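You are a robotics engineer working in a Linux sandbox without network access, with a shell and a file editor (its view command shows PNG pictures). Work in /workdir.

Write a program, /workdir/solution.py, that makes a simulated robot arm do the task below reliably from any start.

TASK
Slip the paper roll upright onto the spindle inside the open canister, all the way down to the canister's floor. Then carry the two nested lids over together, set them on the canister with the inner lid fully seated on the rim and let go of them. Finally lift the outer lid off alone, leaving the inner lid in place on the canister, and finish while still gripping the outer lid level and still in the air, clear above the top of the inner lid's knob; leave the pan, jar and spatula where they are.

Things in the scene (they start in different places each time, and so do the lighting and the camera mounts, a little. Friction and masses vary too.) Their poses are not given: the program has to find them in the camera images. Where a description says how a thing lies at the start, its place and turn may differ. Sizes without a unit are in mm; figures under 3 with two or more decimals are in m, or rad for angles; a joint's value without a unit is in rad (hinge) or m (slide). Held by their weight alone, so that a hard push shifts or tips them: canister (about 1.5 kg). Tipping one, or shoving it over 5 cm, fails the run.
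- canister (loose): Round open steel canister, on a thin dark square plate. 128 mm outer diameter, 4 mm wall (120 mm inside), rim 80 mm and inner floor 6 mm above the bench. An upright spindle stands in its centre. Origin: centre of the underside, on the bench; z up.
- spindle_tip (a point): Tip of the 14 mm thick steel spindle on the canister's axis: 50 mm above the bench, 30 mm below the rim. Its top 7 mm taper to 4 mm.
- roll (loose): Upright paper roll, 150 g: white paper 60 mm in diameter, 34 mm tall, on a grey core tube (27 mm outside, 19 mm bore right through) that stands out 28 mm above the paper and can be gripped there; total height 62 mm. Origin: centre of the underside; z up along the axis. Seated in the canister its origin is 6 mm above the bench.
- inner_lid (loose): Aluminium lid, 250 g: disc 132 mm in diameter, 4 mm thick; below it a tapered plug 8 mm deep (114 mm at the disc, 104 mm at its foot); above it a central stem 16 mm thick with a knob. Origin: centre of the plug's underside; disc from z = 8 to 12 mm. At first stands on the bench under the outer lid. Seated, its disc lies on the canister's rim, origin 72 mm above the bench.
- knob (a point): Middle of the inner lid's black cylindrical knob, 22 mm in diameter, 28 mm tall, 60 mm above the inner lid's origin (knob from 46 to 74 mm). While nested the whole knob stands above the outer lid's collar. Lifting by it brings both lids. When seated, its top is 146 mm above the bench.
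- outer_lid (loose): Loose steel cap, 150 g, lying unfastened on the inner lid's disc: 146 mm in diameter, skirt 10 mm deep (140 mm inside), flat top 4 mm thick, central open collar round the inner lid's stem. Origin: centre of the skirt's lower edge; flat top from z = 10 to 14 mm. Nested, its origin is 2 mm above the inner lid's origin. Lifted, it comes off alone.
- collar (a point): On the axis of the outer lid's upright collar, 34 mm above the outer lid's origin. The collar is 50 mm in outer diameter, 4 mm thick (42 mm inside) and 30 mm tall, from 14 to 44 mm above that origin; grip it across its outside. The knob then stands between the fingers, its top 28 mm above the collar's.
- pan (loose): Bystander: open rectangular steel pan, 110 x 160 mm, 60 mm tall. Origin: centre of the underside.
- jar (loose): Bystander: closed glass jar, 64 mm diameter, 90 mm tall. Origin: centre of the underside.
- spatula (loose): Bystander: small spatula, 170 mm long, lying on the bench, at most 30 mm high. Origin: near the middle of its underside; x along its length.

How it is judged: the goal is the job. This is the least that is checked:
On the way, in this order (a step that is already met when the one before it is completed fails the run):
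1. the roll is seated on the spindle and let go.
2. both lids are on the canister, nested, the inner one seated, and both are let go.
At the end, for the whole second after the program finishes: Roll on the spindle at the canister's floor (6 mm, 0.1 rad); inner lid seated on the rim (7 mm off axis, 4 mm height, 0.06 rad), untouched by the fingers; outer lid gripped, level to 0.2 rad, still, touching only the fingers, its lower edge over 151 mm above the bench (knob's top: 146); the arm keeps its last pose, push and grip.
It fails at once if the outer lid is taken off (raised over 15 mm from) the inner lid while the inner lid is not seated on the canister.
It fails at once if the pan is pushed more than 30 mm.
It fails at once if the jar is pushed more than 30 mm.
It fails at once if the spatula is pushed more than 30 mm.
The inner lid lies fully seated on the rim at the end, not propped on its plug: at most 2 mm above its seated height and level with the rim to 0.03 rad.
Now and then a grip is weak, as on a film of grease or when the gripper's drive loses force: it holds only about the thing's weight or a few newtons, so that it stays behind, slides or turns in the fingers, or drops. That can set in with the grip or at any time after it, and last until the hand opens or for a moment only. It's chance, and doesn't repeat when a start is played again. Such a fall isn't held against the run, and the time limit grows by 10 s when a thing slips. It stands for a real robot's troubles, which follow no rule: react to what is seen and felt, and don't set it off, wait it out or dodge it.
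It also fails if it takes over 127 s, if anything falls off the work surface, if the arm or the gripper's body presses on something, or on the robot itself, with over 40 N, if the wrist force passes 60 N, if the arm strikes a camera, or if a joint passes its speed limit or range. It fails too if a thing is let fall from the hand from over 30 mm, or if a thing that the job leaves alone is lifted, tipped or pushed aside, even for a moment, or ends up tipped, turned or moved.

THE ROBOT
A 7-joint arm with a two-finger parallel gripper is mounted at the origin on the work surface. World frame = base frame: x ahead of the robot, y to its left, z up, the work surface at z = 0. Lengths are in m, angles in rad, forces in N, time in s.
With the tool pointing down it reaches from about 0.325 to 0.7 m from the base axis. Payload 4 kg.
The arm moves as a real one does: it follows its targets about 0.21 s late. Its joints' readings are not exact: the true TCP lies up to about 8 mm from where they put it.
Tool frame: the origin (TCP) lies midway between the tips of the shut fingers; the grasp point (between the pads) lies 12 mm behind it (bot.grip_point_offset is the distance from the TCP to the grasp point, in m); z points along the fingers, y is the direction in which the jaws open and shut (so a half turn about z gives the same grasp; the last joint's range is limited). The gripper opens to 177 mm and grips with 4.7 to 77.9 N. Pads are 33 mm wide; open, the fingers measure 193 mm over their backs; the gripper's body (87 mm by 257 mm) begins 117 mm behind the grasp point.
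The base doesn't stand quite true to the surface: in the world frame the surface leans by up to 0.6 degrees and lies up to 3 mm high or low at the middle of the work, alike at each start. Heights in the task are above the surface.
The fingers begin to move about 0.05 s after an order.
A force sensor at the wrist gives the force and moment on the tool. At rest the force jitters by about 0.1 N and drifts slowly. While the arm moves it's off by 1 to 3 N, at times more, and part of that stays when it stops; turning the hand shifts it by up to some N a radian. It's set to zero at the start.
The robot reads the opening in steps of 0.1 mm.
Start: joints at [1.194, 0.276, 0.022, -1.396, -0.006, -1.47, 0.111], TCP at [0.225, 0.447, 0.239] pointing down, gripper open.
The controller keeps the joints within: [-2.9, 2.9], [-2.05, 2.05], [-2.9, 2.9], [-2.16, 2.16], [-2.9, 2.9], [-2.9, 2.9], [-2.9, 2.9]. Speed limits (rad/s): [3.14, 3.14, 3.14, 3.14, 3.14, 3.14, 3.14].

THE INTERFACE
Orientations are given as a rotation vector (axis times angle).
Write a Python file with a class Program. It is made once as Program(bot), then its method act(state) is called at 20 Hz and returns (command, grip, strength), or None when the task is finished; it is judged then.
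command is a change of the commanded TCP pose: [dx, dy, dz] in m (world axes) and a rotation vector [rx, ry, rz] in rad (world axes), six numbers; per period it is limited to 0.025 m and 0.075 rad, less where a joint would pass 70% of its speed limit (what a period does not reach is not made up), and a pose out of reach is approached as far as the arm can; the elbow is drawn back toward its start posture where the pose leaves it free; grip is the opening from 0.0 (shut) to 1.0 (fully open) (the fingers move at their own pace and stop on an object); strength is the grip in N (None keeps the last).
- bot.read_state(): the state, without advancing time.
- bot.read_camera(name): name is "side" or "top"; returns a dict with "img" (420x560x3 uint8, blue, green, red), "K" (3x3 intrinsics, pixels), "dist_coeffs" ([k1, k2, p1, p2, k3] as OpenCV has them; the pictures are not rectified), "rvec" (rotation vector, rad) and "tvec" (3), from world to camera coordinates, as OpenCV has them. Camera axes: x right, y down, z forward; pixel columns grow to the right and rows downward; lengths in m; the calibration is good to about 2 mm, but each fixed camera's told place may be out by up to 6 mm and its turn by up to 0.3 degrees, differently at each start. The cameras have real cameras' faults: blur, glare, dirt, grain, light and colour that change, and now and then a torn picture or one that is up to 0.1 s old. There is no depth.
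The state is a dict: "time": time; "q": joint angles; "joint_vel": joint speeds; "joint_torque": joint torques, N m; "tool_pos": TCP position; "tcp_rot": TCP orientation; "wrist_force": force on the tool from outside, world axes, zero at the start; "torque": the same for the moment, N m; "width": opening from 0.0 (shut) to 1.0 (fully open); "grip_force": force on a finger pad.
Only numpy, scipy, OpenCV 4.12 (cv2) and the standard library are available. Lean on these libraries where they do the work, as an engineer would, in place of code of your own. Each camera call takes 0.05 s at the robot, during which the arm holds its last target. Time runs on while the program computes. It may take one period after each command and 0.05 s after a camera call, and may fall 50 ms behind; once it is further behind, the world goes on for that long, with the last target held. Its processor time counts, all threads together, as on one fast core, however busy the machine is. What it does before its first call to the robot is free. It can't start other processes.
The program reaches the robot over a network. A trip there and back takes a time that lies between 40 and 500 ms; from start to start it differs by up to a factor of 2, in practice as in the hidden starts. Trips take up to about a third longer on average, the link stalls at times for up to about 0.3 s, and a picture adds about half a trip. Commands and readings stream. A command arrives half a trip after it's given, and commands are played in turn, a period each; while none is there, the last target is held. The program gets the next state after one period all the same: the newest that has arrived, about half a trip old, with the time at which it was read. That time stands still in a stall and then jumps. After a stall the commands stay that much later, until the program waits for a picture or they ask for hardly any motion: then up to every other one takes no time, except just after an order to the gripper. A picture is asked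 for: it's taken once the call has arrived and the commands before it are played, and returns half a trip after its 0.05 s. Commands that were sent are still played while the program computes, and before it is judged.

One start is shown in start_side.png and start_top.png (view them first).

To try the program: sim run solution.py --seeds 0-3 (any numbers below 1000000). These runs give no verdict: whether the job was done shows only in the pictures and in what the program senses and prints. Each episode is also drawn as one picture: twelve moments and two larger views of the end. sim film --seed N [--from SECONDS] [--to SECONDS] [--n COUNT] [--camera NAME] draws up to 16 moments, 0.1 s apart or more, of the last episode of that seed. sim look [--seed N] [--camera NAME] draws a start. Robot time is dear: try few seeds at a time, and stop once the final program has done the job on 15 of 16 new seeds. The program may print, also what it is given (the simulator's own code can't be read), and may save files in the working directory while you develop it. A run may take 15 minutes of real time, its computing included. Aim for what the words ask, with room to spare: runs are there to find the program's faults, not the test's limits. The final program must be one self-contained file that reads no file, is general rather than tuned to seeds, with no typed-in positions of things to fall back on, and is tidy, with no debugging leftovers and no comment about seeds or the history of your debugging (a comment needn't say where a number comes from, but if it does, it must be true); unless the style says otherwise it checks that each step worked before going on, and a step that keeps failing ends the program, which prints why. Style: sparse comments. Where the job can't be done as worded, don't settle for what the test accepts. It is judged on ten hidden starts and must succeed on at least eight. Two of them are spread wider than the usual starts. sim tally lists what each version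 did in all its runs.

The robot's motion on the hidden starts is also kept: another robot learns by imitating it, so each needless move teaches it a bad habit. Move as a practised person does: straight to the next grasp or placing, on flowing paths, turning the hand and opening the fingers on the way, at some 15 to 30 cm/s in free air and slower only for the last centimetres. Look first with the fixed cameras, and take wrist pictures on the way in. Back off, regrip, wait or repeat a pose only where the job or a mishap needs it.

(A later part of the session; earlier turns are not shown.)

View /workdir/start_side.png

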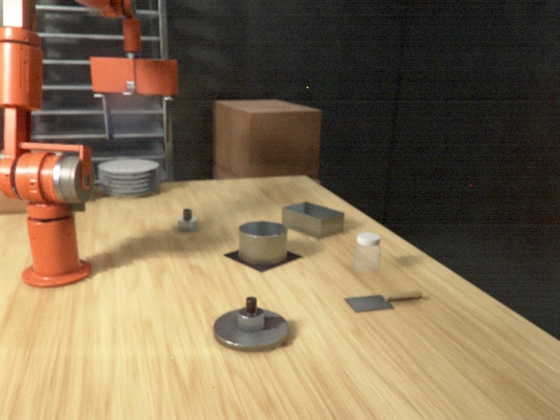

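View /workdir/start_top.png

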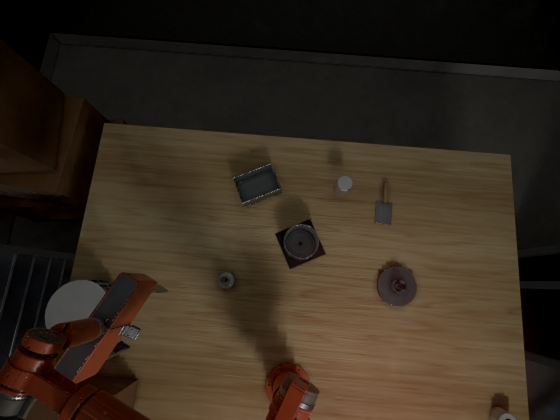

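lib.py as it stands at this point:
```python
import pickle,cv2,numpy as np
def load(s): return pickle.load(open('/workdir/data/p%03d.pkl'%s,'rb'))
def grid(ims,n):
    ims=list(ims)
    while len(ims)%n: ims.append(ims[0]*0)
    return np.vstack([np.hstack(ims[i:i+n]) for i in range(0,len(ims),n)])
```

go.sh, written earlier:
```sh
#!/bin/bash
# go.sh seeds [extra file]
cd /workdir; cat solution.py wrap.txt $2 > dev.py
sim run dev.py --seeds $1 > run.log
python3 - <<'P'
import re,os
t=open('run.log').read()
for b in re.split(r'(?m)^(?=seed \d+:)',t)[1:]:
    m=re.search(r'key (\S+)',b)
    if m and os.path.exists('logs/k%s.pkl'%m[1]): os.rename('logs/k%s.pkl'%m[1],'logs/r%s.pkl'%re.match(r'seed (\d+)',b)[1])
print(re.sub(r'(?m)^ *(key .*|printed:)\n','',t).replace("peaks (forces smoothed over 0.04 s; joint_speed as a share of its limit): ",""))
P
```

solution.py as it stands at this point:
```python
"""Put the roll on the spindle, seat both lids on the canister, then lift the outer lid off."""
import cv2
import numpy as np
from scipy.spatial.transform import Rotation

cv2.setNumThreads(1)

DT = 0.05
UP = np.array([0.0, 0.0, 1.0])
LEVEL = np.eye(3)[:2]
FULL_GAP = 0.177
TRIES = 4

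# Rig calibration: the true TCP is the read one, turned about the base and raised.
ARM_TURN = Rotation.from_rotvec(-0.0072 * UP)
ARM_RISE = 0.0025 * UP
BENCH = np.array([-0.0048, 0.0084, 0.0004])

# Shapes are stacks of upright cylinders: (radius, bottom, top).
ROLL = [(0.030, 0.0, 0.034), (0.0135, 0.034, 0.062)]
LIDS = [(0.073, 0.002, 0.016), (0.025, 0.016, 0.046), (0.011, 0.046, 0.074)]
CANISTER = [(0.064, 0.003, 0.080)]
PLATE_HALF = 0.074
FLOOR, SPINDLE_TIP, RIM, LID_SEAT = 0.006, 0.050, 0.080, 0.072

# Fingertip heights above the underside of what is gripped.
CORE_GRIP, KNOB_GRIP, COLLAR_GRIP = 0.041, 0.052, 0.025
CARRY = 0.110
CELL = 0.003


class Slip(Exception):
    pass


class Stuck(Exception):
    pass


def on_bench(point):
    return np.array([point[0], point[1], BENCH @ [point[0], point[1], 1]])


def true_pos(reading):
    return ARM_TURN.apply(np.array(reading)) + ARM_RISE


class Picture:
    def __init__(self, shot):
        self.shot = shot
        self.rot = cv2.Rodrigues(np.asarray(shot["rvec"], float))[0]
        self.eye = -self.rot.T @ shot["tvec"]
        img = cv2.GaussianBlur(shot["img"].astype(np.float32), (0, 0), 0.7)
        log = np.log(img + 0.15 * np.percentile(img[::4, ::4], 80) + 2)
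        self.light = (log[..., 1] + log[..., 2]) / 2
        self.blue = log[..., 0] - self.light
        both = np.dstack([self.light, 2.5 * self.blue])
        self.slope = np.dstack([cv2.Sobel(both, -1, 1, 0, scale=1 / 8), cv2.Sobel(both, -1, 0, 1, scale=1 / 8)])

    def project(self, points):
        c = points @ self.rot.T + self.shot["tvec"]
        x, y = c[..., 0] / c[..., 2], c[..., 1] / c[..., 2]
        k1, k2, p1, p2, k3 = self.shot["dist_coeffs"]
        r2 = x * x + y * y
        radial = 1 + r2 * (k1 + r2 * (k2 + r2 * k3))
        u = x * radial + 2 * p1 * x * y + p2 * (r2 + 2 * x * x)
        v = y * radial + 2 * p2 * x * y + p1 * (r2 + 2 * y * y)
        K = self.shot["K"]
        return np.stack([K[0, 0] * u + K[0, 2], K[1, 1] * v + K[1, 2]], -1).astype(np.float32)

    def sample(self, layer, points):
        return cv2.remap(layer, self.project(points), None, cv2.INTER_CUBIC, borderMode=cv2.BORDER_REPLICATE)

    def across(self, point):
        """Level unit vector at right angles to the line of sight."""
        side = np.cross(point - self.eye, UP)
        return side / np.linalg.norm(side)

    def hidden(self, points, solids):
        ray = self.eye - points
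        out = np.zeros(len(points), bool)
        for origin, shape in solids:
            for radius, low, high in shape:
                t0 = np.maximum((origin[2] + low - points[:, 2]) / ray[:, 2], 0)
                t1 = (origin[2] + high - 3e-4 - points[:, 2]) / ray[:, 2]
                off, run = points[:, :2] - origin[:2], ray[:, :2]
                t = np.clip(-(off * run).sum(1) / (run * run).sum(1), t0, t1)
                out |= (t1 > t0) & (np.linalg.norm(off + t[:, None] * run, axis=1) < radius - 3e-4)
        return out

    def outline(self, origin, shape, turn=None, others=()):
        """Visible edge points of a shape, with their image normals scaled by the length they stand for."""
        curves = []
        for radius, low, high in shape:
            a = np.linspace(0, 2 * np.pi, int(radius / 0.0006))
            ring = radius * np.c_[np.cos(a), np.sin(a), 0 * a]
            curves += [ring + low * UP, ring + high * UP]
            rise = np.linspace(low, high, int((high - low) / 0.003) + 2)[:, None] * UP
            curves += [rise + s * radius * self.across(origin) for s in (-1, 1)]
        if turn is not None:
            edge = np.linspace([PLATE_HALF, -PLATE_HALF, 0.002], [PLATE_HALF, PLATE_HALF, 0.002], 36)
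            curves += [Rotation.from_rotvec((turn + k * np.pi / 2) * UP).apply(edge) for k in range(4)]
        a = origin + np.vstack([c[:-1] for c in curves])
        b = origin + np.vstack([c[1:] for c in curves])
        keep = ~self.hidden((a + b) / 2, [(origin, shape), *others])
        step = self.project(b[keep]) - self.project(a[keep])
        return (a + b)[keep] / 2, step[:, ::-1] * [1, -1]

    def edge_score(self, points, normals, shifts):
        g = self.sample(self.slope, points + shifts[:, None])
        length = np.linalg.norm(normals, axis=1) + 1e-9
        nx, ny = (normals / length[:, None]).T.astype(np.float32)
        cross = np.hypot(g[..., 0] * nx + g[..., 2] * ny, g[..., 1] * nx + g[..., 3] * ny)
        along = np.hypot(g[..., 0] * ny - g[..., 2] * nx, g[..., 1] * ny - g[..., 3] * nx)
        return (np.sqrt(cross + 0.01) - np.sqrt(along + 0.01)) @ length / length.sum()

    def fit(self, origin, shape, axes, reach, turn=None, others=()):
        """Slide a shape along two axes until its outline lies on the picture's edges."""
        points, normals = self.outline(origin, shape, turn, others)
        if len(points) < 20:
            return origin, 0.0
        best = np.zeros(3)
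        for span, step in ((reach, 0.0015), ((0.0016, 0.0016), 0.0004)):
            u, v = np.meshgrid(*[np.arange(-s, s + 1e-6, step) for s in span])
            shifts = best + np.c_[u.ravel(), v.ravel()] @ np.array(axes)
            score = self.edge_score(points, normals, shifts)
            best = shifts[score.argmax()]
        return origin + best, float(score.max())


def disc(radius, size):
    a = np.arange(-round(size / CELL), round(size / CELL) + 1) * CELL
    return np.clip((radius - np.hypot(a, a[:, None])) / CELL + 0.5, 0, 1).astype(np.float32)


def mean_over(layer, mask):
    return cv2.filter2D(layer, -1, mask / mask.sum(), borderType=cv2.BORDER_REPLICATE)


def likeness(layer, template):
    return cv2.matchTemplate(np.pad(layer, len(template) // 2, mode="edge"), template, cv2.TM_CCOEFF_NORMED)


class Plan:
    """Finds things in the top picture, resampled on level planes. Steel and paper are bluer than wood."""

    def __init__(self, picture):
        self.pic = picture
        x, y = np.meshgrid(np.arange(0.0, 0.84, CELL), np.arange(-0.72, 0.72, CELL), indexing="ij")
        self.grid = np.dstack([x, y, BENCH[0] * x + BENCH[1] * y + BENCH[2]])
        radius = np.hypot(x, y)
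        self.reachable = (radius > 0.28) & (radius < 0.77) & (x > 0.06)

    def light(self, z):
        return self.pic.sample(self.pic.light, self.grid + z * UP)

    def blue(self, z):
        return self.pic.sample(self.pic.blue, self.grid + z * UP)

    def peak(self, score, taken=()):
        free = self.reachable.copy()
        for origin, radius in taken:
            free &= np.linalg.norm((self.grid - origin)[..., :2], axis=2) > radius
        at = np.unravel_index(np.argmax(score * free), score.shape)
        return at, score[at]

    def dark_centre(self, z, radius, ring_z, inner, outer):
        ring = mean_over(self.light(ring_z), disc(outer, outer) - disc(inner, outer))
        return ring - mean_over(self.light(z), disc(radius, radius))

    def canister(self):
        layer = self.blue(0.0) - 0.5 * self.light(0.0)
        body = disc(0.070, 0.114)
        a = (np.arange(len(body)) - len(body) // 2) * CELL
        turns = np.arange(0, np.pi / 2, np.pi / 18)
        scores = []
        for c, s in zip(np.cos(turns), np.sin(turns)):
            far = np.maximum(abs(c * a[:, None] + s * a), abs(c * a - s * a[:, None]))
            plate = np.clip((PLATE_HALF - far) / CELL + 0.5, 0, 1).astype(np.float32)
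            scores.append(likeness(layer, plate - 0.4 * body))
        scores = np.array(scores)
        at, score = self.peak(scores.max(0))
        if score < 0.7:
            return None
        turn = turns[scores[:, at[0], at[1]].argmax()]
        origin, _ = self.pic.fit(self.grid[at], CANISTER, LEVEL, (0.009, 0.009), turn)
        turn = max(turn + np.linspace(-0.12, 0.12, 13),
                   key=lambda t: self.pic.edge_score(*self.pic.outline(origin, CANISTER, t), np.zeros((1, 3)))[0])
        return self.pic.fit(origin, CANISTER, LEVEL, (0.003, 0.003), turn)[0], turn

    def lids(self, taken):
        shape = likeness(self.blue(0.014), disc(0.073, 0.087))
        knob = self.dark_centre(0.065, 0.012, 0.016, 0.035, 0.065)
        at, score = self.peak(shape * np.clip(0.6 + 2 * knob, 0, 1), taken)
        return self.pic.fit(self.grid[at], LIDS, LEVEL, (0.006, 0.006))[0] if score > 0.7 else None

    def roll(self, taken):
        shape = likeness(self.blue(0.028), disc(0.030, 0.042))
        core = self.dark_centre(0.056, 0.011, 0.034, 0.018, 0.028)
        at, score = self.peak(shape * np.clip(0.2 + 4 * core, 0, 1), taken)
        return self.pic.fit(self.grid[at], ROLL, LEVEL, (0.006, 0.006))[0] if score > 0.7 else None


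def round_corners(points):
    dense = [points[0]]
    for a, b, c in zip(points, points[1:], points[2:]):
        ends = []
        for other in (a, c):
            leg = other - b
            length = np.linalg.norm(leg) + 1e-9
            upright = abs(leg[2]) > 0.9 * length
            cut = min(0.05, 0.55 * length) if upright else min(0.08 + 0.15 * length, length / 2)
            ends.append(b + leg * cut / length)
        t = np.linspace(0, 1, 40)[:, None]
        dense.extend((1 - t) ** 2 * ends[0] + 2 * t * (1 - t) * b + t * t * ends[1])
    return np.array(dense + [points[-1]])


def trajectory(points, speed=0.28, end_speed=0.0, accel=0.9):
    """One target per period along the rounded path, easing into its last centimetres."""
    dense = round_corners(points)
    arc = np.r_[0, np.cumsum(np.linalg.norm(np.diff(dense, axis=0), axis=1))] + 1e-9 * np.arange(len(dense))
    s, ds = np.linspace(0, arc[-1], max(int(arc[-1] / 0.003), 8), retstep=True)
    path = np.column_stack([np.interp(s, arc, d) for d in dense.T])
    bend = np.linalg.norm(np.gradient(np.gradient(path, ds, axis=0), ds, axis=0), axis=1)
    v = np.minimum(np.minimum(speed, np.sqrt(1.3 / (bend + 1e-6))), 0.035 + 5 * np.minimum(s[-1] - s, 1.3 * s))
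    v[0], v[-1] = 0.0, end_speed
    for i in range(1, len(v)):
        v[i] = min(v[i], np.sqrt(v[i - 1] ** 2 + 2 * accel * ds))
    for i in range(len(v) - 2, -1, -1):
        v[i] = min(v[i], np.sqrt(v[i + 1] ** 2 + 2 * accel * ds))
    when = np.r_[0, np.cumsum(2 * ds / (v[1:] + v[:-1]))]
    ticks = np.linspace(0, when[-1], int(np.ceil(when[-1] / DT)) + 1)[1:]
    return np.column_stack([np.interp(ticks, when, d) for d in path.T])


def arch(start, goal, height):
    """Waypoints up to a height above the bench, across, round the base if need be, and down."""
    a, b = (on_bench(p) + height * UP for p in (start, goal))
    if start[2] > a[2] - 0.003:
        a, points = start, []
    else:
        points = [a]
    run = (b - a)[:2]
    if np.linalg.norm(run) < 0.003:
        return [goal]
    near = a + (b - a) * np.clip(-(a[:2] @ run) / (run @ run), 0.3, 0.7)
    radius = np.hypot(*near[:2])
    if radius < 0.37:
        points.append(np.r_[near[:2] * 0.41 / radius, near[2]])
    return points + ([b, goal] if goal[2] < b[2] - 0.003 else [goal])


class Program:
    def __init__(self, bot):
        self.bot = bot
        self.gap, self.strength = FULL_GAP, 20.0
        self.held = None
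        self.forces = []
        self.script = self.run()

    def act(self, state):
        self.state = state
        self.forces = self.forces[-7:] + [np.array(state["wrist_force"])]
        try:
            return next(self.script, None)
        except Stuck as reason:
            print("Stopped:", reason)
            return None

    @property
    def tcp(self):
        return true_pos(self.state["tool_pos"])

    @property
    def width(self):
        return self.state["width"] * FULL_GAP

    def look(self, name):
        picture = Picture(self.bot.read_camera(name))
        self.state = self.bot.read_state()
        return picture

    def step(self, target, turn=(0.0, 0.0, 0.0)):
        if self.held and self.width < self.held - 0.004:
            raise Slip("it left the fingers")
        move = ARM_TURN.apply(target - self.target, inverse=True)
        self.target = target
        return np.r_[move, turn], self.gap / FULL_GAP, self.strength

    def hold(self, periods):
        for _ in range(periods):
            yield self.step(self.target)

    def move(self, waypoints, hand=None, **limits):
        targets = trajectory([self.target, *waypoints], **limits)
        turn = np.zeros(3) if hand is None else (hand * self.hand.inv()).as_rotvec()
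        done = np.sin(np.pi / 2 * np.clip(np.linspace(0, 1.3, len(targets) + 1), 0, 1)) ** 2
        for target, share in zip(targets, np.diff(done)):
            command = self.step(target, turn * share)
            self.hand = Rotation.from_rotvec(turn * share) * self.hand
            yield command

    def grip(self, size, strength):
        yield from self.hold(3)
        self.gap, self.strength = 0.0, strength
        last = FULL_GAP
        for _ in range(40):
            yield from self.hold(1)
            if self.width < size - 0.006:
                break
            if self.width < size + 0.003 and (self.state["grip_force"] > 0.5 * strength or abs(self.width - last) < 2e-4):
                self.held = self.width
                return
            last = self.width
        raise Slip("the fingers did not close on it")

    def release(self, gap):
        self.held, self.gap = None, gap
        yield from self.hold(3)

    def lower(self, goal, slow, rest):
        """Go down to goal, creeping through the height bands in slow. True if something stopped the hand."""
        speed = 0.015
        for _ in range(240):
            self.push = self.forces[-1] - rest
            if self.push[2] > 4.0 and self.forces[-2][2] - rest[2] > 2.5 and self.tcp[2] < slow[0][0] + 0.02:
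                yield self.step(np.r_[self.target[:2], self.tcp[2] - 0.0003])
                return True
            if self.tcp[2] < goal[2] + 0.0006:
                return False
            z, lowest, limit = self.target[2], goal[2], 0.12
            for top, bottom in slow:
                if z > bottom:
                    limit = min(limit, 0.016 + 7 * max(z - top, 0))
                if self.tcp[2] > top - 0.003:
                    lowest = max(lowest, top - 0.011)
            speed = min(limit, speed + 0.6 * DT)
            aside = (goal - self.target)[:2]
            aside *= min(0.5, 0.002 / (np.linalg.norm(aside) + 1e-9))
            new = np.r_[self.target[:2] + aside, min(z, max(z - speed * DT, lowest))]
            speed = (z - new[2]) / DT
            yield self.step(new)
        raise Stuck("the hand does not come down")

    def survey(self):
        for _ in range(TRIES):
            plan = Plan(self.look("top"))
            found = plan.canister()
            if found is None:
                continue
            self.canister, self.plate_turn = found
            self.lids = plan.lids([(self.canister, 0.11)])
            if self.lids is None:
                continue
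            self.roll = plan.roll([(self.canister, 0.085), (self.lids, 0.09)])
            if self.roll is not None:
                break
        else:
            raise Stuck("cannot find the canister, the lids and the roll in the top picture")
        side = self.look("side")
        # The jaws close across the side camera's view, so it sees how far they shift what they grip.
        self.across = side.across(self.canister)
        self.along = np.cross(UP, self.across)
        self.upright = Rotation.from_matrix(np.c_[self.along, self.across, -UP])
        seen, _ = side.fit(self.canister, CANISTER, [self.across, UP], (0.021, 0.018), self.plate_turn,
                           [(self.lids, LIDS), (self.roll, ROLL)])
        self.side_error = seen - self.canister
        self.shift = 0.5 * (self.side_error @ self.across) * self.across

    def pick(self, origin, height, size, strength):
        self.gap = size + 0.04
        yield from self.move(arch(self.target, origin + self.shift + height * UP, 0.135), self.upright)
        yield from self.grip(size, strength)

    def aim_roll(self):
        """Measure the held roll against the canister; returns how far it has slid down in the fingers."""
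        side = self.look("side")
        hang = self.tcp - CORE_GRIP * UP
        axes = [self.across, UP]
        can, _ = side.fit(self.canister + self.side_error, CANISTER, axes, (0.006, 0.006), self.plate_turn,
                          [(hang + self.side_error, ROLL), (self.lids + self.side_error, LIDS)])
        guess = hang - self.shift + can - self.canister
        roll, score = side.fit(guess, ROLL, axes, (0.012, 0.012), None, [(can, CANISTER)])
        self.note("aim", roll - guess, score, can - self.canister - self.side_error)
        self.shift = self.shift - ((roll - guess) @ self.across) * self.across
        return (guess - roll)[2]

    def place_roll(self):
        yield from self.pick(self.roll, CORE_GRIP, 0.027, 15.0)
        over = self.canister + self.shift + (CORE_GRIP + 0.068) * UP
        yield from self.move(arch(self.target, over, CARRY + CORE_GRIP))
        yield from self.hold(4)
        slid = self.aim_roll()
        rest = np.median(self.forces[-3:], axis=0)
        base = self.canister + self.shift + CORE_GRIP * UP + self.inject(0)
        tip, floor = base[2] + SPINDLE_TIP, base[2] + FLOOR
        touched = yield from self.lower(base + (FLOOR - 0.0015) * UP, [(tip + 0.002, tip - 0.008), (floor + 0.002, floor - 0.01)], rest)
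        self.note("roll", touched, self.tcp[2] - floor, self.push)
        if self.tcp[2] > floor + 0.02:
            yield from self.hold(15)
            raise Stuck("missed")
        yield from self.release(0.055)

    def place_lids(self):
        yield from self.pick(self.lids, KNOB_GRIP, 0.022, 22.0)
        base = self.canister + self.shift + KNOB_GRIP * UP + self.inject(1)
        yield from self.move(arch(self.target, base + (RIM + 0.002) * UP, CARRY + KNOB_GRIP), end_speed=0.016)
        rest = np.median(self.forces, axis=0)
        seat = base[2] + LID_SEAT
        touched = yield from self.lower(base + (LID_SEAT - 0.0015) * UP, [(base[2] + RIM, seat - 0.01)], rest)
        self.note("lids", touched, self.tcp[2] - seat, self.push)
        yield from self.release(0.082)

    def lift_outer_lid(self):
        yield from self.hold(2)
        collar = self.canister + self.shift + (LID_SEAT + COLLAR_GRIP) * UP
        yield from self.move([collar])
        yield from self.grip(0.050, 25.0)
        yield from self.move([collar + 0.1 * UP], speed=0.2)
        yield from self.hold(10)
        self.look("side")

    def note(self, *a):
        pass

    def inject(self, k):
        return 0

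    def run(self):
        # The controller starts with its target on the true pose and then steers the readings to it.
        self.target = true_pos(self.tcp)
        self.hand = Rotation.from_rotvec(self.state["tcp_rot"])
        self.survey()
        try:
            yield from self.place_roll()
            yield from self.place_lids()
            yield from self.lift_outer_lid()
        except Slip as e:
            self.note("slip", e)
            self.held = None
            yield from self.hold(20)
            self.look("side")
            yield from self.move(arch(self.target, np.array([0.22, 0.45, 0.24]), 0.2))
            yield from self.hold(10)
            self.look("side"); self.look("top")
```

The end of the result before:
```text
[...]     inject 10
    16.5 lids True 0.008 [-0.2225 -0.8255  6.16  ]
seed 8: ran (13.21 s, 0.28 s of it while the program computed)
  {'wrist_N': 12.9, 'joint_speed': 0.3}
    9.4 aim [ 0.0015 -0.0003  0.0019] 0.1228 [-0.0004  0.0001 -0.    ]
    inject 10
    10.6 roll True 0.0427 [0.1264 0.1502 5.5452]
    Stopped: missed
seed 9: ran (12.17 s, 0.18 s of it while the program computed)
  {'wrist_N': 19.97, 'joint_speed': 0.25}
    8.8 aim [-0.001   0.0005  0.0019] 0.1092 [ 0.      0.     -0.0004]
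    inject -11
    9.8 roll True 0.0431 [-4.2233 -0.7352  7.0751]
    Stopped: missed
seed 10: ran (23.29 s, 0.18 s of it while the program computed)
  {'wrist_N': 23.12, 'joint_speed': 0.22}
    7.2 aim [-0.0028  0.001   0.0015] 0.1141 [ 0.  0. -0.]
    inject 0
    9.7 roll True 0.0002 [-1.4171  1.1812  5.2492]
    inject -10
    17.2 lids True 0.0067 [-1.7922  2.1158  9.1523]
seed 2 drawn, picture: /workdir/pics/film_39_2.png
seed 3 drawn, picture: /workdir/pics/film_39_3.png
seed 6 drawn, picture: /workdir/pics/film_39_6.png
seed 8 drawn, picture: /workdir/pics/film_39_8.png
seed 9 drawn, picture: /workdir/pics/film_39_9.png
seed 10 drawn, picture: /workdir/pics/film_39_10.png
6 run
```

```bash
cd /workdir; cat > cop.py <<'E'
import sys
from lib import *
from solution import *
np.set_printoptions(precision=1,suppress=True,linewidth=200)
for a in sys.argv[1:]:
    s,t0,t1=a.split(':'); t0=float(t0);t1=float(t1)
    log,pics=pickle.load(open('logs/r%s.pkl'%s,'rb')); ax=pics[2][4]['across']; al=np.cross(UP,ax); B=np.array([al,ax,UP])
    L=[l for l in log if t0<=l[3]['time']<=t1]; F0=np.median([l[3]['wrist_force'] for l in L[:4]],0); M0=np.median([l[3]['torque'] for l in L[:4]],0); p0=L[-1][1]
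    print('seed',s)
    for tag,cmd,gap,st in L[4::2]:
        F=B@(st['wrist_force']-F0); M=B@(st['torque']-M0)
        lev=.30
        print(tag[-12:],'%.2f'%st['time'],B@(cmd-p0)*1e3,B@(true_pos(st['tool_pos'])-p0)*1e3,F,(M*1e3).round(),'cop along %.0f across %.0f'%((M[1]-lev*F[0])/max(F[2],1)*1e3,(-M[0]-lev*F[1])/max(F[2],1)*1e3))
E
python3 cop.py 2:7.1:8.6 3:7.4:9 8:10.1:11.5 9:9.3:10.7 6:16.0:17.6 10:16.6:18.3 5:17.5:18.5
```

```text
seed 2
e_roll/lower 7.34 [-0.   0.  -7.9] [-0.5 -0.7  4.5] [-0.6 -1.1  1. ] [ 157. -281.    6.] cop along -90 across 176
e_roll/lower 7.44 [ -0.    0.  -19.2] [-1.1 -0.9  3. ] [-1.7 -1.2  2.8] [ 414. -549.   -7.] cop along -13 across -19
e_roll/lower 7.53 [ -0.    0.  -29.5] [-2.1 -0.8  1.5] [-2.1 -2.2  3.7] [ 765. -645.  -11.] cop along -1 across -32
e_roll/lower 7.60 [0. 0. 0.] [-3.  -0.7  0.3] [-2.6 -2.7  4.5] [1015. -718.   -7.] cop along 12 across -46
ce_roll/hold 7.72 [0. 0. 0.] [-2.6 -0.9 -2.5] [-2.8 -3.   0.7] [ 969. -851.   -8.] cop along -5 across -81
ce_roll/hold 7.83 [0. 0. 0.] [-1.9 -0.6 -8.5] [-4.  -3.1  1.8] [ 993. -906.   -4.] cop along 159 across -39
ce_roll/hold 7.94 [0. 0. 0.] [ -1.9  -0.9 -18.1] [-4.  -4.3  1.6] [ 1115. -1091.   -12.] cop along 68 across 103
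ce_roll/hold 8.03 [0. 0. 0.] [ -1.9  -1.5 -23.3] [-3.2 -3.4 -2.6] [ 1012. -1005.    -5.] cop along -38 across 3
ce_roll/hold 8.12 [0. 0. 0.] [ -1.4  -1.6 -20.9] [-1.3 -1.3 -1. ] [ 452. -446.    0.] cop along -63 across -50
ce_roll/hold 8.23 [0. 0. 0.] [ -1.1  -1.3 -14.4] [-2.  -2.3 -0.5] [ 625. -584.   -9.] cop along 24 across 73
ce_roll/hold 8.32 [0. 0. 0.] [ -1.1  -1.1 -11.4] [-2.  -2.2 -1. ] [ 686. -635.   -5.] cop along -21 across -35
 8.43 [0. 0. 0.] [-1.1 -0.9 -9.5] [-2.3 -2.  -1.1] [ 757. -685.   -9.] cop along 18 across -164
seed 3
e_roll/lower 7.60 [ 0.  -0.  -7.1] [-0.2 -0.3  5.3] [ 0.5 -0.1  1.2] [105. 231.  -3.] cop along 55 across -54
e_roll/lower 7.69 [  0.   -0.  -18.2] [ 0.1 -0.4  4.1] [ 1.1 -0.7  1.8] [243. 367.   2.] cop along 16 across -19
e_roll/lower 7.79 [  0.   -0.  -28.6] [ 0.3 -0.7  2.7] [ 1.4 -1.7  2.9] [507. 524.   8.] cop along 35 across 5
e_roll/lower 7.88 [  0.   -0.  -33.4] [ 0.3 -1.   1.4] [ 1.6 -2.2  3.8] [736. 561.  24.] cop along 23 across -21
e_roll/lower 7.94 [0. 0. 0.] [-0.1 -1.2  0.3] [ 1.5 -2.9  4.2] [898. 506.  36.] cop along 10 across -7
ce_roll/hold 8.09 [0. 0. 0.] [-0.  -1.4 -4.4] [ 2.2 -3.3  1.8] [1022.  642.   32.] cop along -15 across -12
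ce_roll/hold 8.15 [0. 0. 0.] [-0.2 -0.8 -7.8] [ 2.  -2.6  1.6] [835. 603.  35.] cop along -6 across -31
ce_roll/hold 8.28 [0. 0. 0.] [ -0.3  -0.  -18.5] [ 2.9 -2.9  1.2] [614. 730.  21.] cop along -120 across 195
ce_roll/hold 8.41 [0. 0. 0.] [ -0.1  -0.2 -28.1] [ 2.6 -0.8 -0.8] [316. 866.   7.] cop along 90 across -86
ce_roll/hold 8.52 [0. 0. 0.] [ -0.8  -0.7 -25.4] [ 3.  -0.1 -1.4] [270. 751.   7.] cop along -139 across -241
ce_roll/hold 8.62 [0. 0. 0.] [ -1.7  -1.3 -18.3] [ 2.3 -1.1  0.2] [270. 665.  10.] cop along -21 across 70
ce_roll/hold 8.71 [0. 0. 0.] [ -1.8  -1.1 -14.2] [ 2.2 -1.  -0.1] [283. 572.  16.] cop along -86 across 3
 8.78 [0. 0. 0.] [ -1.7  -0.8 -12.4] [ 1.9 -1.1 -0.2] [258. 510.  12.] cop along -62 across 70
seed 8
e_roll/lower 10.35 [-0.   0.  -7.7] [-1.6 -0.4  2.3] [-0.2  0.2 -0.2] [-5. -6. -5.] cop along 43 across -68
e_roll/lower 10.47 [-0.   0.  -7.7] [-1.  -0.3  0.6] [ 0.  -0.6  2.8] [140.  -4.  -2.] cop along -5 across 10
e_roll/lower 10.52 [0. 0. 0.] [-0.7 -0.1  0.3] [-0.2 -1.   5.2] [262.   5.  -4.] cop along 11 across 7
ce_roll/hold 10.67 [0. 0. 0.] [ 0.2  0.2 -0.7] [ 0.7 -2.6 13.2] [681. 115.  -8.] cop along -7 across 6
ce_roll/hold 10.72 [0. 0. 0.] [ 0.7  0.5 -1. ] [ 0.8 -2.3 14. ] [645. 284.   0.] cop along 4 across 3
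ce_roll/hold 10.81 [0. 0. 0.] [ 0.3  0.7 -2.9] [-1.7  1.   1.7] [-333. -572.   -2.] cop along -35 across 24
ce_roll/hold 10.96 [0. 0. 0.] [-3.7  1.  -6.6] [-1.9  0.   1.4] [ -98. -478.    1.] cop along 64 across 67
ce_roll/hold 11.02 [0. 0. 0.] [-2.9  0.7 -7.1] [-1.7  0.6  2. ] [-211. -707.   -5.] cop along -94 across 17
ce_roll/hold 11.02 [0. 0. 0.] [-2.9  0.7 -7.1] [-1.7  0.6  2. ] [-211. -707.   -5.] cop along -94 across 17
ce_roll/hold 11.20 [0. 0. 0.] [-3.8 -1.  -7. ] [-2.   0.5 -0.9] [-338. -577.  -13.] cop along 32 across 173
 11.30 [0. 0. 0.] [-1.8 -1.6 -4.6] [-1.8  0.8  1.3] [-212. -581.   -2.] cop along -23 across -31
seed 9
e_roll/lower 9.53 [ 0. -0. -5.] [ 1.5 -0.9  3.6] [-0.5  0.4  0.2] [-11. -38.   3.] cop along 107 across -107
e_roll/lower 9.62 [ 0.  -0.  -6.6] [-0.  -0.9  1.6] [-0.2 -0.1  0.4] [ -6. -28.  -2.] cop along 34 across 35
e_roll/lower 9.73 [ 0.   0.  -7.9] [-0.9 -0.9  0.4] [-0.4 -0.9  5.6] [285. -49.   0.] cop along 13 across -5
ce_roll/hold 9.79 [0. 0. 0.] [-1.2 -0.7  0.1] [-1.2 -2.   9.8] [ 607. -219.    6.] cop along 13 across -1
ce_roll/hold 9.93 [0. 0. 0.] [-1.6 -0.4 -0.4] [-2.  -3.5 17.3] [1081. -505.   18.] cop along 5 across -1
ce_roll/hold 10.03 [0. 0. 0.] [-2.1 -0.3 -0.9] [-3.1 -4.4 21.8] [1370. -828.   28.] cop along 5 across -3
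ce_roll/hold 10.12 [0. 0. 0.] [-3.   0.7 -1.7] [-3.3 -3.3 19.4] [ 985. -765.   25.] cop along 11 across 1
ce_roll/hold 10.22 [0. 0. 0.] [-4.4  1.3 -2.2] [-2.6 -3.1 15.1] [ 835. -558.   28.] cop along 14 across 6
ce_roll/hold 10.33 [0. 0. 0.] [-4.8  1.2 -2.2] [-0.9 -0.6 10.8] [ 253. -164.    6.] cop along 9 across -6
ce_roll/hold 10.43 [0. 0. 0.] [-4.6  1.1 -1.9] [-0.7  0.2  8.9] [   3. -126.    1.] cop along 10 across -8
ce_roll/hold 10.50 [0. 0. 0.] [-4.6  1.1 -1.9] [-0.5  0.3  8.1] [-83. -74.  -3.] cop along 11 across -1
seed 6
e_lids/lower 16.26 [ 1.4 -0.  -4.5] [ 3.1  0.7 10.7] [ 0.9  1.3 -0.8] [-86.  93.   6.] cop along -188 across -313
e_lids/lower 16.34 [ 1.4 -0.  -4.5] [ 2.3 -0.5  7.4] [ 0.2 -0.1 -0.9] [30.  8. -0.] cop along -61 across -6
e_lids/lower 16.46 [ 1.4 -0.   5. ] [ 2.1 -1.1  5.3] [ 0.1 -0.4  5.8] [360. -16.  10.] cop along -8 across -40
release/hold 16.55 [ 1.4 -0.   5. ] [ 2.1 -0.1  4.7] [-0.2 -0.4 11.3] [ 497. -113.   58.] cop along -5 across -33
release/hold 16.63 [ 1.4 -0.   5. ] [1.4 0.9 4. ] [-0.5  0.9 11.5] [332. -63.  42.] cop along 8 across -51
release/hold 16.73 [ 1.4 -0.   5. ] [-0.4  2.2  2.6] [-0.6  1.5 10.3] [ 29. -41.  11.] cop along 13 across -48
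release/hold 16.83 [ 1.4 -0.   5. ] [-1.8  3.3  1.2] [-0.9  1.  13.1] [   2. -222.   20.] cop along 4 across -24
release/hold 16.96 [ 1.4 -0.   5. ] [-2.5  3.5  0.6] [-1.1  0.2 15.8] [ 157. -294.   43.] cop along 2 across -14
release/hold 17.05 [ 1.4 -0.   5. ] [-2.5  3.6  0.5] [-1.1 -0.2 17.1] [ 293. -292.   45.] cop along 3 across -13
release/hold 17.05 [ 1.4 -0.   5. ] [-2.5  3.6  0.5] [-1.1 -0.2 17.1] [ 293. -292.   45.] cop along 3 across -13
release/hold 17.26 [ 1.4 -0.   5. ] [-1.9  3.3  1.3] [-0.6  2.   6.3] [-421. -238.   78.] cop along -9 across -29
ter_lid/hold 17.32 [ 1.4 -0.   5. ] [-1.6  2.7  1.9] [-0.6  1.7  5.5] [-495. -286.   -6.] cop along -18 across -4
ter_lid/move 17.37 [ 1.  -0.   3.7] [-1.7  2.3  2.2] [-0.6  2.8  5.2] [-666. -245.  -19.] cop along -15 across -31
ter_lid/move 17.54 [0. 0. 0.] [-1.1  1.7  2.8] [-0.5  4.1  3.7] [-1066.  -297.   -54.] cop along -36 across -46
seed 10
e_lids/lower 16.81 [-2.5  0.  -0.6] [-3.6 -0.1 13.8] [-0.1  0.6 -0.2] [-25. -66.  -4.] cop along -33 across -141
e_lids/lower 16.88 [-2.5  0.  -0.6] [-3.8 -0.1 11.1] [-0.6  0.5 -0.4] [ -9. -78.   2.] cop along 90 across -130
e_lids/lower 16.93 [-2.5  0.  -0.6] [-3.9  0.1  9.7] [0.5 0.6 1.2] [110.  53.  -4.] cop along -90 across -237
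e_lids/lower 17.03 [-2.5  0.   8.6] [-3.7  0.8  8.9] [ 0.3 -1.   9.7] [455. -33. -36.] cop along -12 across -15
release/hold 17.22 [-2.5  0.   8.6] [-2.   2.1  7.2] [ 2.5 -0.9 14.5] [353. 490. -21.] cop along -17 across -5
release/hold 17.31 [-2.5  0.   8.6] [-1.   2.4  6.2] [ 3.1 -1.6 16.5] [450. 780.  -7.] cop along -9 across 2
release/hold 17.40 [-2.5  0.   8.6] [0.2 2.3 5.4] [ 4.1 -1.8 19.4] [ 644. 1067.   15.] cop along -8 across -5
release/hold 17.49 [-2.5  0.   8.6] [0.8 2.2 4.9] [ 4.3 -2.6 20.9] [ 818. 1091.    5.] cop along -9 across -1
release/hold 17.62 [-2.5  0.   8.6] [0.9 2.2 4.8] [ 4.3 -3.4 22.5] [ 933. 1077.    4.] cop along -10 across 3
release/hold 17.68 [-2.5  0.   8.6] [0.9 2.2 4.8] [ 4.3 -3.5 22.9] [ 938. 1084.   -0.] cop along -9 across 5
release/hold 17.77 [-2.5  0.   8.6] [1.  2.2 4.8] [ 4.5 -2.9 22.4] [ 836. 1104.   -8.] cop along -11 across 1
release/hold 17.91 [-2.5  0.   8.6] [0.2 2.3 5.5] [ 2.5 -0.5 11.9] [384. 790. -23.] cop along 4 across -20
ter_lid/hold 17.99 [-2.5  0.   8.6] [-0.7  2.3  6. ] [1.9 1.4 7.7] [-120.  629.    2.] cop along 9 across -39
ter_lid/move 18.10 [-2.1 -0.   7.3] [-2.4  1.5  6.5] [0.8 1.5 5.2] [-259.  349.   -7.] cop along 23 across -38
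ter_lid/move 18.23 [-1.   0.   3.6] [-3.6  0.4  6.9] [-0.1  2.   3.6] [-212.  214.  -13.] cop along 66 across -102
seed 5
e_lids/lower 17.74 [ 0.   0.  12.7] [ 1.8 -1.5 19.3] [ 0.9 -0.1 -0.7] [ 92. 128.   3.] cop along -136 across -53
e_lids/lower 17.84 [ 0.   0.  12.7] [ 0.3 -1.1 17.4] [-0.1 -0.1 -0.7] [-8.  2. -8.] cop along 25 across 35
e_lids/lower 17.94 [ 0.   0.  12.7] [-0.3 -0.6 15.6] [ 0.1  0.1 -0.2] [28.  8. -2.] cop along -21 across -48
e_lids/lower 18.04 [ 0.   0.  14.6] [-0.5 -0.3 14.9] [ 0.5 -1.1  7.3] [532.  70.   2.] cop along -12 across -28
release/hold 18.12 [ 0.   0.  14.6] [-0.5  0.1 14.8] [ 0.3 -1.9 12.2] [761.  88.   7.] cop along -1 across -15
ter_lid/hold 18.24 [ 0.   0.  14.6] [-0.5  0.3 14.8] [ 0.3 -3.3 16.8] [1027.   78.   -2.] cop along -0 across -3
ter_lid/move 18.30 [ 0.   0.  12.7] [-0.5  0.4 14.8] [ 0.2 -3.5 18.1] [1097.   71.   -5.] cop along 0 across -2
ter_lid/move 18.44 [0.  0.  5.4] [-0.5  0.6 14.7] [ 0.3 -4.1 21.1] [1269.   68.  -10.] cop along -2 across -2
```

```bash
cd /workdir; python3 - <<'E'
t=open('solution.py').read()
i=t.index("class Program:")
t=t[:i]+'''class Program:
    def __init__(self, bot):
        self.bot = bot
        self.gap, self.strength = FULL_GAP, 20.0
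        self.held = None
        self.forces = deque(maxlen=8)
        self.script = self.run()

    def act(self, state):
        self.state = state
        self.forces.append(np.array(state["wrist_force"]))
        try:
            return next(self.script, None)
        except Stuck as reason:
            print("Stopped:", reason)
            return None

    @property
    def tcp(self):
        return true_pos(self.state["tool_pos"])

    @property
    def width(self):
        return self.state["width"] * FULL_GAP

    def look(self, name):
        picture = Picture(self.bot.read_camera(name))
        self.state = self.bot.read_state()
        return picture

    # Motion

    def step(self, target, turn=(0.0, 0.0, 0.0)):
        if self.held and self.width < self.held - 0.004:
            raise Mishap("it slipped out of the fingers")
        move = ARM_TURN.apply(target - self.target, inverse=True)
        self.target = target
        return np.r_[move, turn], self.gap / FULL_GAP, self.strength

    def hold(self, periods):
        for _ in range(periods):
            yield self.step(self.target)

    def settle(self):
        for _ in range(40):
            if np.linalg.norm(self.tcp - self.target) < 0.003:
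                return
            yield self.step(self.target)

    def move(self, waypoints, **limits):
        targets = trajectory([self.target, *waypoints], **limits)
        turn = (self.upright * self.hand.inv()).as_rotvec()
        done = np.sin(np.pi / 2 * np.clip(np.linspace(0, 1.3, len(targets) + 1), 0, 1)) ** 2
        for target, share in zip(targets, np.diff(done)):
            command = self.step(target, turn * share)
            self.hand = Rotation.from_rotvec(turn * share) * self.hand
            yield command

    def grip(self, size, strength):
        yield from self.hold(3)
        # Not fully shut, so that fingers which lose the collar do not catch the knob.
        self.gap, self.strength = size - 0.012, strength
        for _ in range(50):
            yield from self.hold(1)
            if self.width < size - 0.006:
                break
            if self.width < size + 0.004 and self.state["grip_force"] > 0.3 * strength:
                self.held = min(self.width, size)
                return
        if abs(self.width - size) > 0.004:
            raise Mishap("the fingers did not close on it")
        self.held = self.width

    def release(self, gap):
        self.held, self.gap = None, gap
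        yield from self.hold(3)

    def lower(self, goal, catch, clear, rest):
        """Go down to goal until something bears the hand; returns the height left.

        The hand creeps between the heights catch and clear and just above goal. Readings come late,
        so the target stays near catch until they show that the hand has passed it.
        """
        speed, low = CREEP, False
        for _ in range(200):
            z, left = self.target[2], self.tcp[2] - goal[2]
            push = min(self.forces[-1][2], self.forces[-2][2]) - rest[2]
            if left < 0.0003 or push > (3.0 if left < 0.0015 else 9.0):
                yield self.step(np.r_[self.target[:2], max(z, self.tcp[2] - 0.0005)])
                return left
            ahead = z - catch if z > clear else z - goal[2] - 0.002
            speed = min(speed + 0.6 * DT, 0.12, CREEP + 7 * max(ahead, 0))
            lowest = max(goal[2] - 0.0007, catch - 0.012 if self.tcp[2] > catch - 0.004 else -1)
            aside = (goal - self.target)[:2]
            aside *= min(0.5, 0.002 / (np.linalg.norm(aside) + 1e-9))
            new = np.r_[self.target[:2] + aside, min(z, max(z - speed * DT, lowest))]
            speed = (z - new[2]) / DT
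            yield self.step(new)
        return self.tcp[2] - goal[2]

    def pick(self, origin, height, size, strength):
        self.gap = size + 0.04
        self.grip_at = origin + self.shift + height * UP
        yield from self.move(arch(self.target, self.grip_at, EMPTY_CARRY))
        yield from self.grip(size, strength)

    # Sight

    def survey(self):
        for _ in range(TRIES):
            plan = Plan(self.look("top"))
            self.canister, self.plate_turn = plan.canister()
            if self.canister is None:
                continue
            self.lids = plan.lids([(self.canister, 0.11)])
            if self.lids is None:
                continue
            self.roll = plan.roll([(self.canister, 0.085), (self.lids, 0.09)])
            if self.roll is not None:
                break
        else:
            raise Stuck("cannot find the canister, the lids and the roll in the top picture")
        self.first_side = side = self.look("side")
        # The jaws close across the side camera's view, so it sees how far they shift what they grip.
        self.across = side.across(self.canister)
        self.along = np.cross(UP, self.across)
        self.upright = Rotation.from_matrix(np.c_[self.along, self.across, -UP])
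        seen, _ = side.fit(self.canister, CANISTER, [self.across, UP], (0.024, 0.018), self.plate_turn,
                           [(self.lids, LIDS), (self.roll, ROLL)])
        self.side_error = seen - self.canister
        self.shift = 0.5 * (self.side_error @ self.across) * self.across

    def offset_seen(self, side, origin, shape, reach):
        """How far across and up a shape is seen from origin, measured against the canister."""
        axes = np.array([self.across, UP])
        can, _ = side.fit(self.canister + self.side_error, CANISTER, axes, (0.006, 0.006), self.plate_turn,
                          [(origin + self.side_error, shape)])
        guess = origin + can - self.canister
        seen, score = side.fit(guess, shape, axes, reach, None, [(can, CANISTER)])
        self.note("seen", len(shape), axes @ (seen - guess), score)
        return axes @ (seen - guess), score

    def unmoved(self, origin, shape):
        side = self.look("side")
        before, good = self.offset_seen(self.first_side, origin, shape, (0.009, 0.012))
        now, score = self.offset_seen(side, origin, shape, (0.015, 0.012))
        return score > 0.6 * good and (abs(now - before) < (0.010, 0.002)).all()

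    def look_again(self):
        """Swing the arm aside and take a new top picture."""
        bearing = np.arctan2(self.lost_at[1], self.lost_at[0])
        bearing = np.copysign(np.clip(abs(bearing) + 0.55, 0.85, 1.4), bearing)
        aside = np.array([0.48 * np.cos(bearing), 0.48 * np.sin(bearing), 0.2])
        yield from self.move(arch(self.target, aside, 0.2))
        yield from self.hold(6)
        plan = Plan(self.look("top"))
        self.look("side")
        return plan

    # The job

    def place_roll(self):
        yield from self.pick(self.roll, CORE_GRIP, 0.027, 15.0)
        over = self.canister + self.shift + (CORE_GRIP + 0.068) * UP
        yield from self.move(arch(self.target, over, CARRY + CORE_GRIP))
        yield from self.hold(4)
        side = self.look("side")
        (beside, above), score = self.offset_seen(side, self.tcp - self.shift - CORE_GRIP * UP, ROLL, (0.012, 0.021))
        self.shift = self.shift - beside * self.across
        slid = -above if above < -0.004 else 0.0
        rest = self.state["wrist_force"]
        base = self.canister + self.shift + CORE_GRIP * UP + self.inject(0)
        tip = base[2] + SPINDLE_TIP
        for offset in (0.0, 0.007, -0.007, 0.014, -0.014):
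            goal = base + offset * self.along + FLOOR * UP
            if offset:
                yield from self.move([np.r_[self.target[:2], tip + slid + 0.007], np.r_[goal[:2], tip + slid + 0.007]])
                yield from self.settle()
            left = yield from self.lower(goal, tip + slid + 0.001, tip - 0.008, rest)
            self.note("roll", offset, left, self.forces[-1] - rest)
            if left < 0.025:
                yield from self.release(0.055)
                return
        raise Stuck("the roll does not go onto the spindle")

    def place_lids(self):
        yield from self.pick(self.lids, KNOB_GRIP, 0.022, 18.0)
        base = self.canister + self.shift + KNOB_GRIP * UP + self.inject(1)
        seat = base + LID_SEAT * UP
        yield from self.move(arch(self.target, base + (RIM + 0.002) * UP, CARRY + KNOB_GRIP), end_speed=CREEP)
        rest = np.median(self.forces, axis=0)
        left = yield from self.lower(seat, base[2] + RIM, seat[2], rest)
        self.note("lids", left, self.forces[-1] - rest)
        if left > SEATED:
            yield from self.slide_home(seat, rest)
            self.note("slid home", self.tcp - seat)
        yield from self.release(0.082)

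    def slide_home(self, seat, rest):
        """Slide a propped lid to and fro on the rim, pressing lightly, until its plug drops in."""
        yield from self.hold(6)
        way = np.sign((self.forces[-1] - rest) @ self.along) or 1.0
        for offset in (0.008, -0.008, 0.0):
            goal = seat + way * offset * self.along
            for _ in range(int(np.linalg.norm((goal - self.target)[:2]) / 0.0004) + 12):
                if self.tcp[2] < seat[2] + SEATED:
                    yield self.step(self.tcp)
                    return
                aside = (goal - self.target)[:2]
                aside *= min(1.0, 0.0004 / (np.linalg.norm(aside) + 1e-9))
                z = max(seat[2], self.tcp[2] - 0.001)
                yield self.step(np.r_[self.target[:2] + aside, z])

    def lift_outer_lid(self):
        collar = np.r_[self.target[:2], self.canister[2] + LID_SEAT + COLLAR_GRIP]
        yield from self.hold(2)
        yield from self.move([collar])
        yield from self.grip(0.050, 25.0)
        yield from self.move([collar + 0.104 * UP], speed=0.2)
        yield from self.hold(8)
        side = self.look("side")
        self.offset_seen(side, self.tcp - self.shift - COLLAR_GRIP * UP, LIDS[:2], (0.009, 0.021))
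        self.offset_seen(side, self.canister + LID_SEAT * UP, INNER_LID, (0.009, 0.012))

    def note(self, *a):
        pass

    def inject(self, k):
        return 0

    def run(self):
        # The controller starts with its target on the true pose and then steers the readings to it.
        self.target = true_pos(self.tcp)
        self.hand = Rotation.from_rotvec(self.state["tcp_rot"])
        self.survey()
        try:
            yield from self.place_roll()
            yield from self.place_lids()
            yield from self.lift_outer_lid()
        except Mishap as e:
            self.lost_at = self.tcp
            self.note("slip", e, self.lost_at - self.grip_at, self.lost_at - self.canister)
            self.held = None
            yield from self.settle()
            yield from self.look_again()
'''
t=t.replace("class Slip","class Mishap").replace("import cv2\n","from collections import deque\n\nimport cv2\n")
t=t.replace("CARRY = 0.110\n","CARRY, EMPTY_CARRY = 0.110, 0.135\nCREEP = 0.016\nSEATED = 0.002\n")
t=t.replace("CANISTER = [(","INNER_LID = [(0.066, 0.008, 0.012), (0.008, 0.012, 0.046), (0.011, 0.046, 0.074)]\nCANISTER = [(")
t=t.replace("        if score < 0.7:\n            return None\n","        if score < 0.7:\n            return None, None\n").replace("speed, low = CREEP, False","speed = CREEP")
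open('solution.py','w').write(t)
E
cat > drop.txt <<'E'
    fall = None
    def step(s, target, turn=(0.,0.,0.)):
        what, dist, z = CASES[min(CASES,key=lambda a:abs(a-s.pics[0][2]['tvec'][0]))][:3]
        if s.fall is None and s.held and what in s.tag2():
            d = np.linalg.norm((target - s.canister - s.shift)[:2]); h = target[2]-s.canister[2]
            if (d < dist and (h < z if z > 0 else h > -z)): s.fall = 0; s.keep = s.gap; s.note('FORCED DROP', d, h)
        c = super().step(target, turn)
        if s.fall is not None:
            s.fall += 1
            if 6 < s.fall <= 9: c = (c[0], (s.keep + .015) / FULL_GAP, c[2])
        return c
    def tag2(s):
        f = sys._getframe(); n = []
        while f: n.append(f.f_code.co_name); f = f.f_back
        return n
    def inject(s,k):
        e=CASES[min(CASES,key=lambda a:abs(a-s.pics[0][2]['tvec'][0]))][3:] or (0,0)
        return s.along*e[k]*1e-3
E
cat > mk.py <<'E'
import sys,os
from lib import *
c=eval(sys.argv[1])
def key(s): return float(load({0:1,1:0}.get(s,s))[0][1]['tvec'][0])
open('case.txt','w').write(open('drop.txt').read()+'CASES=%r\n'%{key(s):e for s,e in c.items()})
print(','.join(map(str,c)))
E
./go.sh $(python3 mk.py "{9:('place_roll',.3,1),11:('place_roll',.2,1),15:('place_roll',.35,1),12:('place_roll',.05,1),13:('place_roll',.004,.125),17:('place_lids',.25,1),18:('place_lids',.09,1),19:('place_lids',.035,1)}") case.txt
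```

```text
seed 9: ran (13.63 s, 0.3 s of it while the program computed)
  {'wrist_N': 6.5, 'joint_speed': 0.25}
    6.8 FORCED DROP 0.2912 0.1501
    7.7 slip it slipped out of the fingers [0.1818 0.2189 0.1132] [-0.1302 -0.1511  0.1526]
seed 11: ran (15.08 s, 0.24 s of it while the program computed)
  {'wrist_N': 8.66, 'joint_speed': 0.27}
    7.4 FORCED DROP 0.1919 0.1496
    8.6 slip it slipped out of the fingers [0.0734 0.3283 0.1127] [-0.0202 -0.0991  0.1506]
seed 15: ran (15.98 s, 0.28 s of it while the program computed)
  {'wrist_N': 7.47, 'joint_speed': 0.26}
    7.5 FORCED DROP 0.343 0.1487
    8.8 slip it slipped out of the fingers [0.084  0.271  0.1131] [-0.071  -0.237   0.1506]
seed 12: ran (11.53 s, 0.31 s of it while the program computed)
  {'wrist_N': 13.3, 'joint_speed': 0.24}
    5.4 FORCED DROP 0.0373 0.1481
    6.8 seen 2 [0.0015 0.003 ] 0.0364
    6.8 slip it slipped out of the fingers [-0.1339 -0.1237  0.0684] [-0.0026  0.001   0.1098]
seed 13: ran (12.49 s, 0.18 s of it while the program computed)
  {'wrist_N': 17.31, 'joint_speed': 0.19}
    5.9 FORCED DROP 0.0 0.1207
    7.1 seen 2 [0.0101 0.0026] 0.0506
    7.1 slip it slipped out of the fingers [ 0.0741 -0.2486  0.0659] [-0.0026  0.0012  0.1094]
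seed 17: ran (21.71 s, 0.22 s of it while the program computed)
  {'wrist_N': 8.0, 'joint_speed': 0.26}
    8.4 seen 2 [-0.0008  0.0049] 0.1196
    10.6 roll 0.0 0.0002 [0.8647 0.6613 3.128 ]
    14.9 FORCED DROP 0.2417 0.1643
    15.9 slip it slipped out of the fingers [ 0.1148 -0.2191  0.1088] [-0.0594  0.1235  0.1646]
seed 18: ran (13.43 s, 0.25 s of it while the program computed)
  {'wrist_N': 8.31, 'joint_speed': 0.27}
    7.0 slip it slipped out of the fingers [-0.0021  0.      0.0278] [ 0.0238 -0.1946  0.0671]
seed 19: ran (27.07 s, 0.28 s of it while the program computed)
  {'wrist_N': 41.27, 'joint_speed': 0.25}
    8.5 seen 2 [0.0004 0.003 ] 0.1188
    10.7 roll 0.0 0.0003 [-0.2124  0.3007 -0.0297]
    15.0 FORCED DROP 0.0325 0.1588
    16.2 lids 0.0192 [-9.7806  4.4759 39.884 ]
    22.3 slid home [ 0.002  -0.004   0.0135]
    25.7 seen 2 [-0.003   0.0037] 0.1505
    25.7 seen 3 [-0.0026  0.0026] 0.1157
seed 9 drawn, picture: /workdir/pics/film_47_9.png
seed 11 drawn, picture: /workdir/pics/film_47_11.png
seed 12 drawn, picture: /workdir/pics/film_47_12.png
seed 13 drawn, picture: /workdir/pics/film_47_13.png
seed 15 drawn, picture: /workdir/pics/film_47_15.png
seed 17 drawn, picture: /workdir/pics/film_47_17.png
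seed 18 drawn, picture: /workdir/pics/film_47_18.png
seed 19 drawn, picture: /workdir/pics/film_47_19.png
8 run
```

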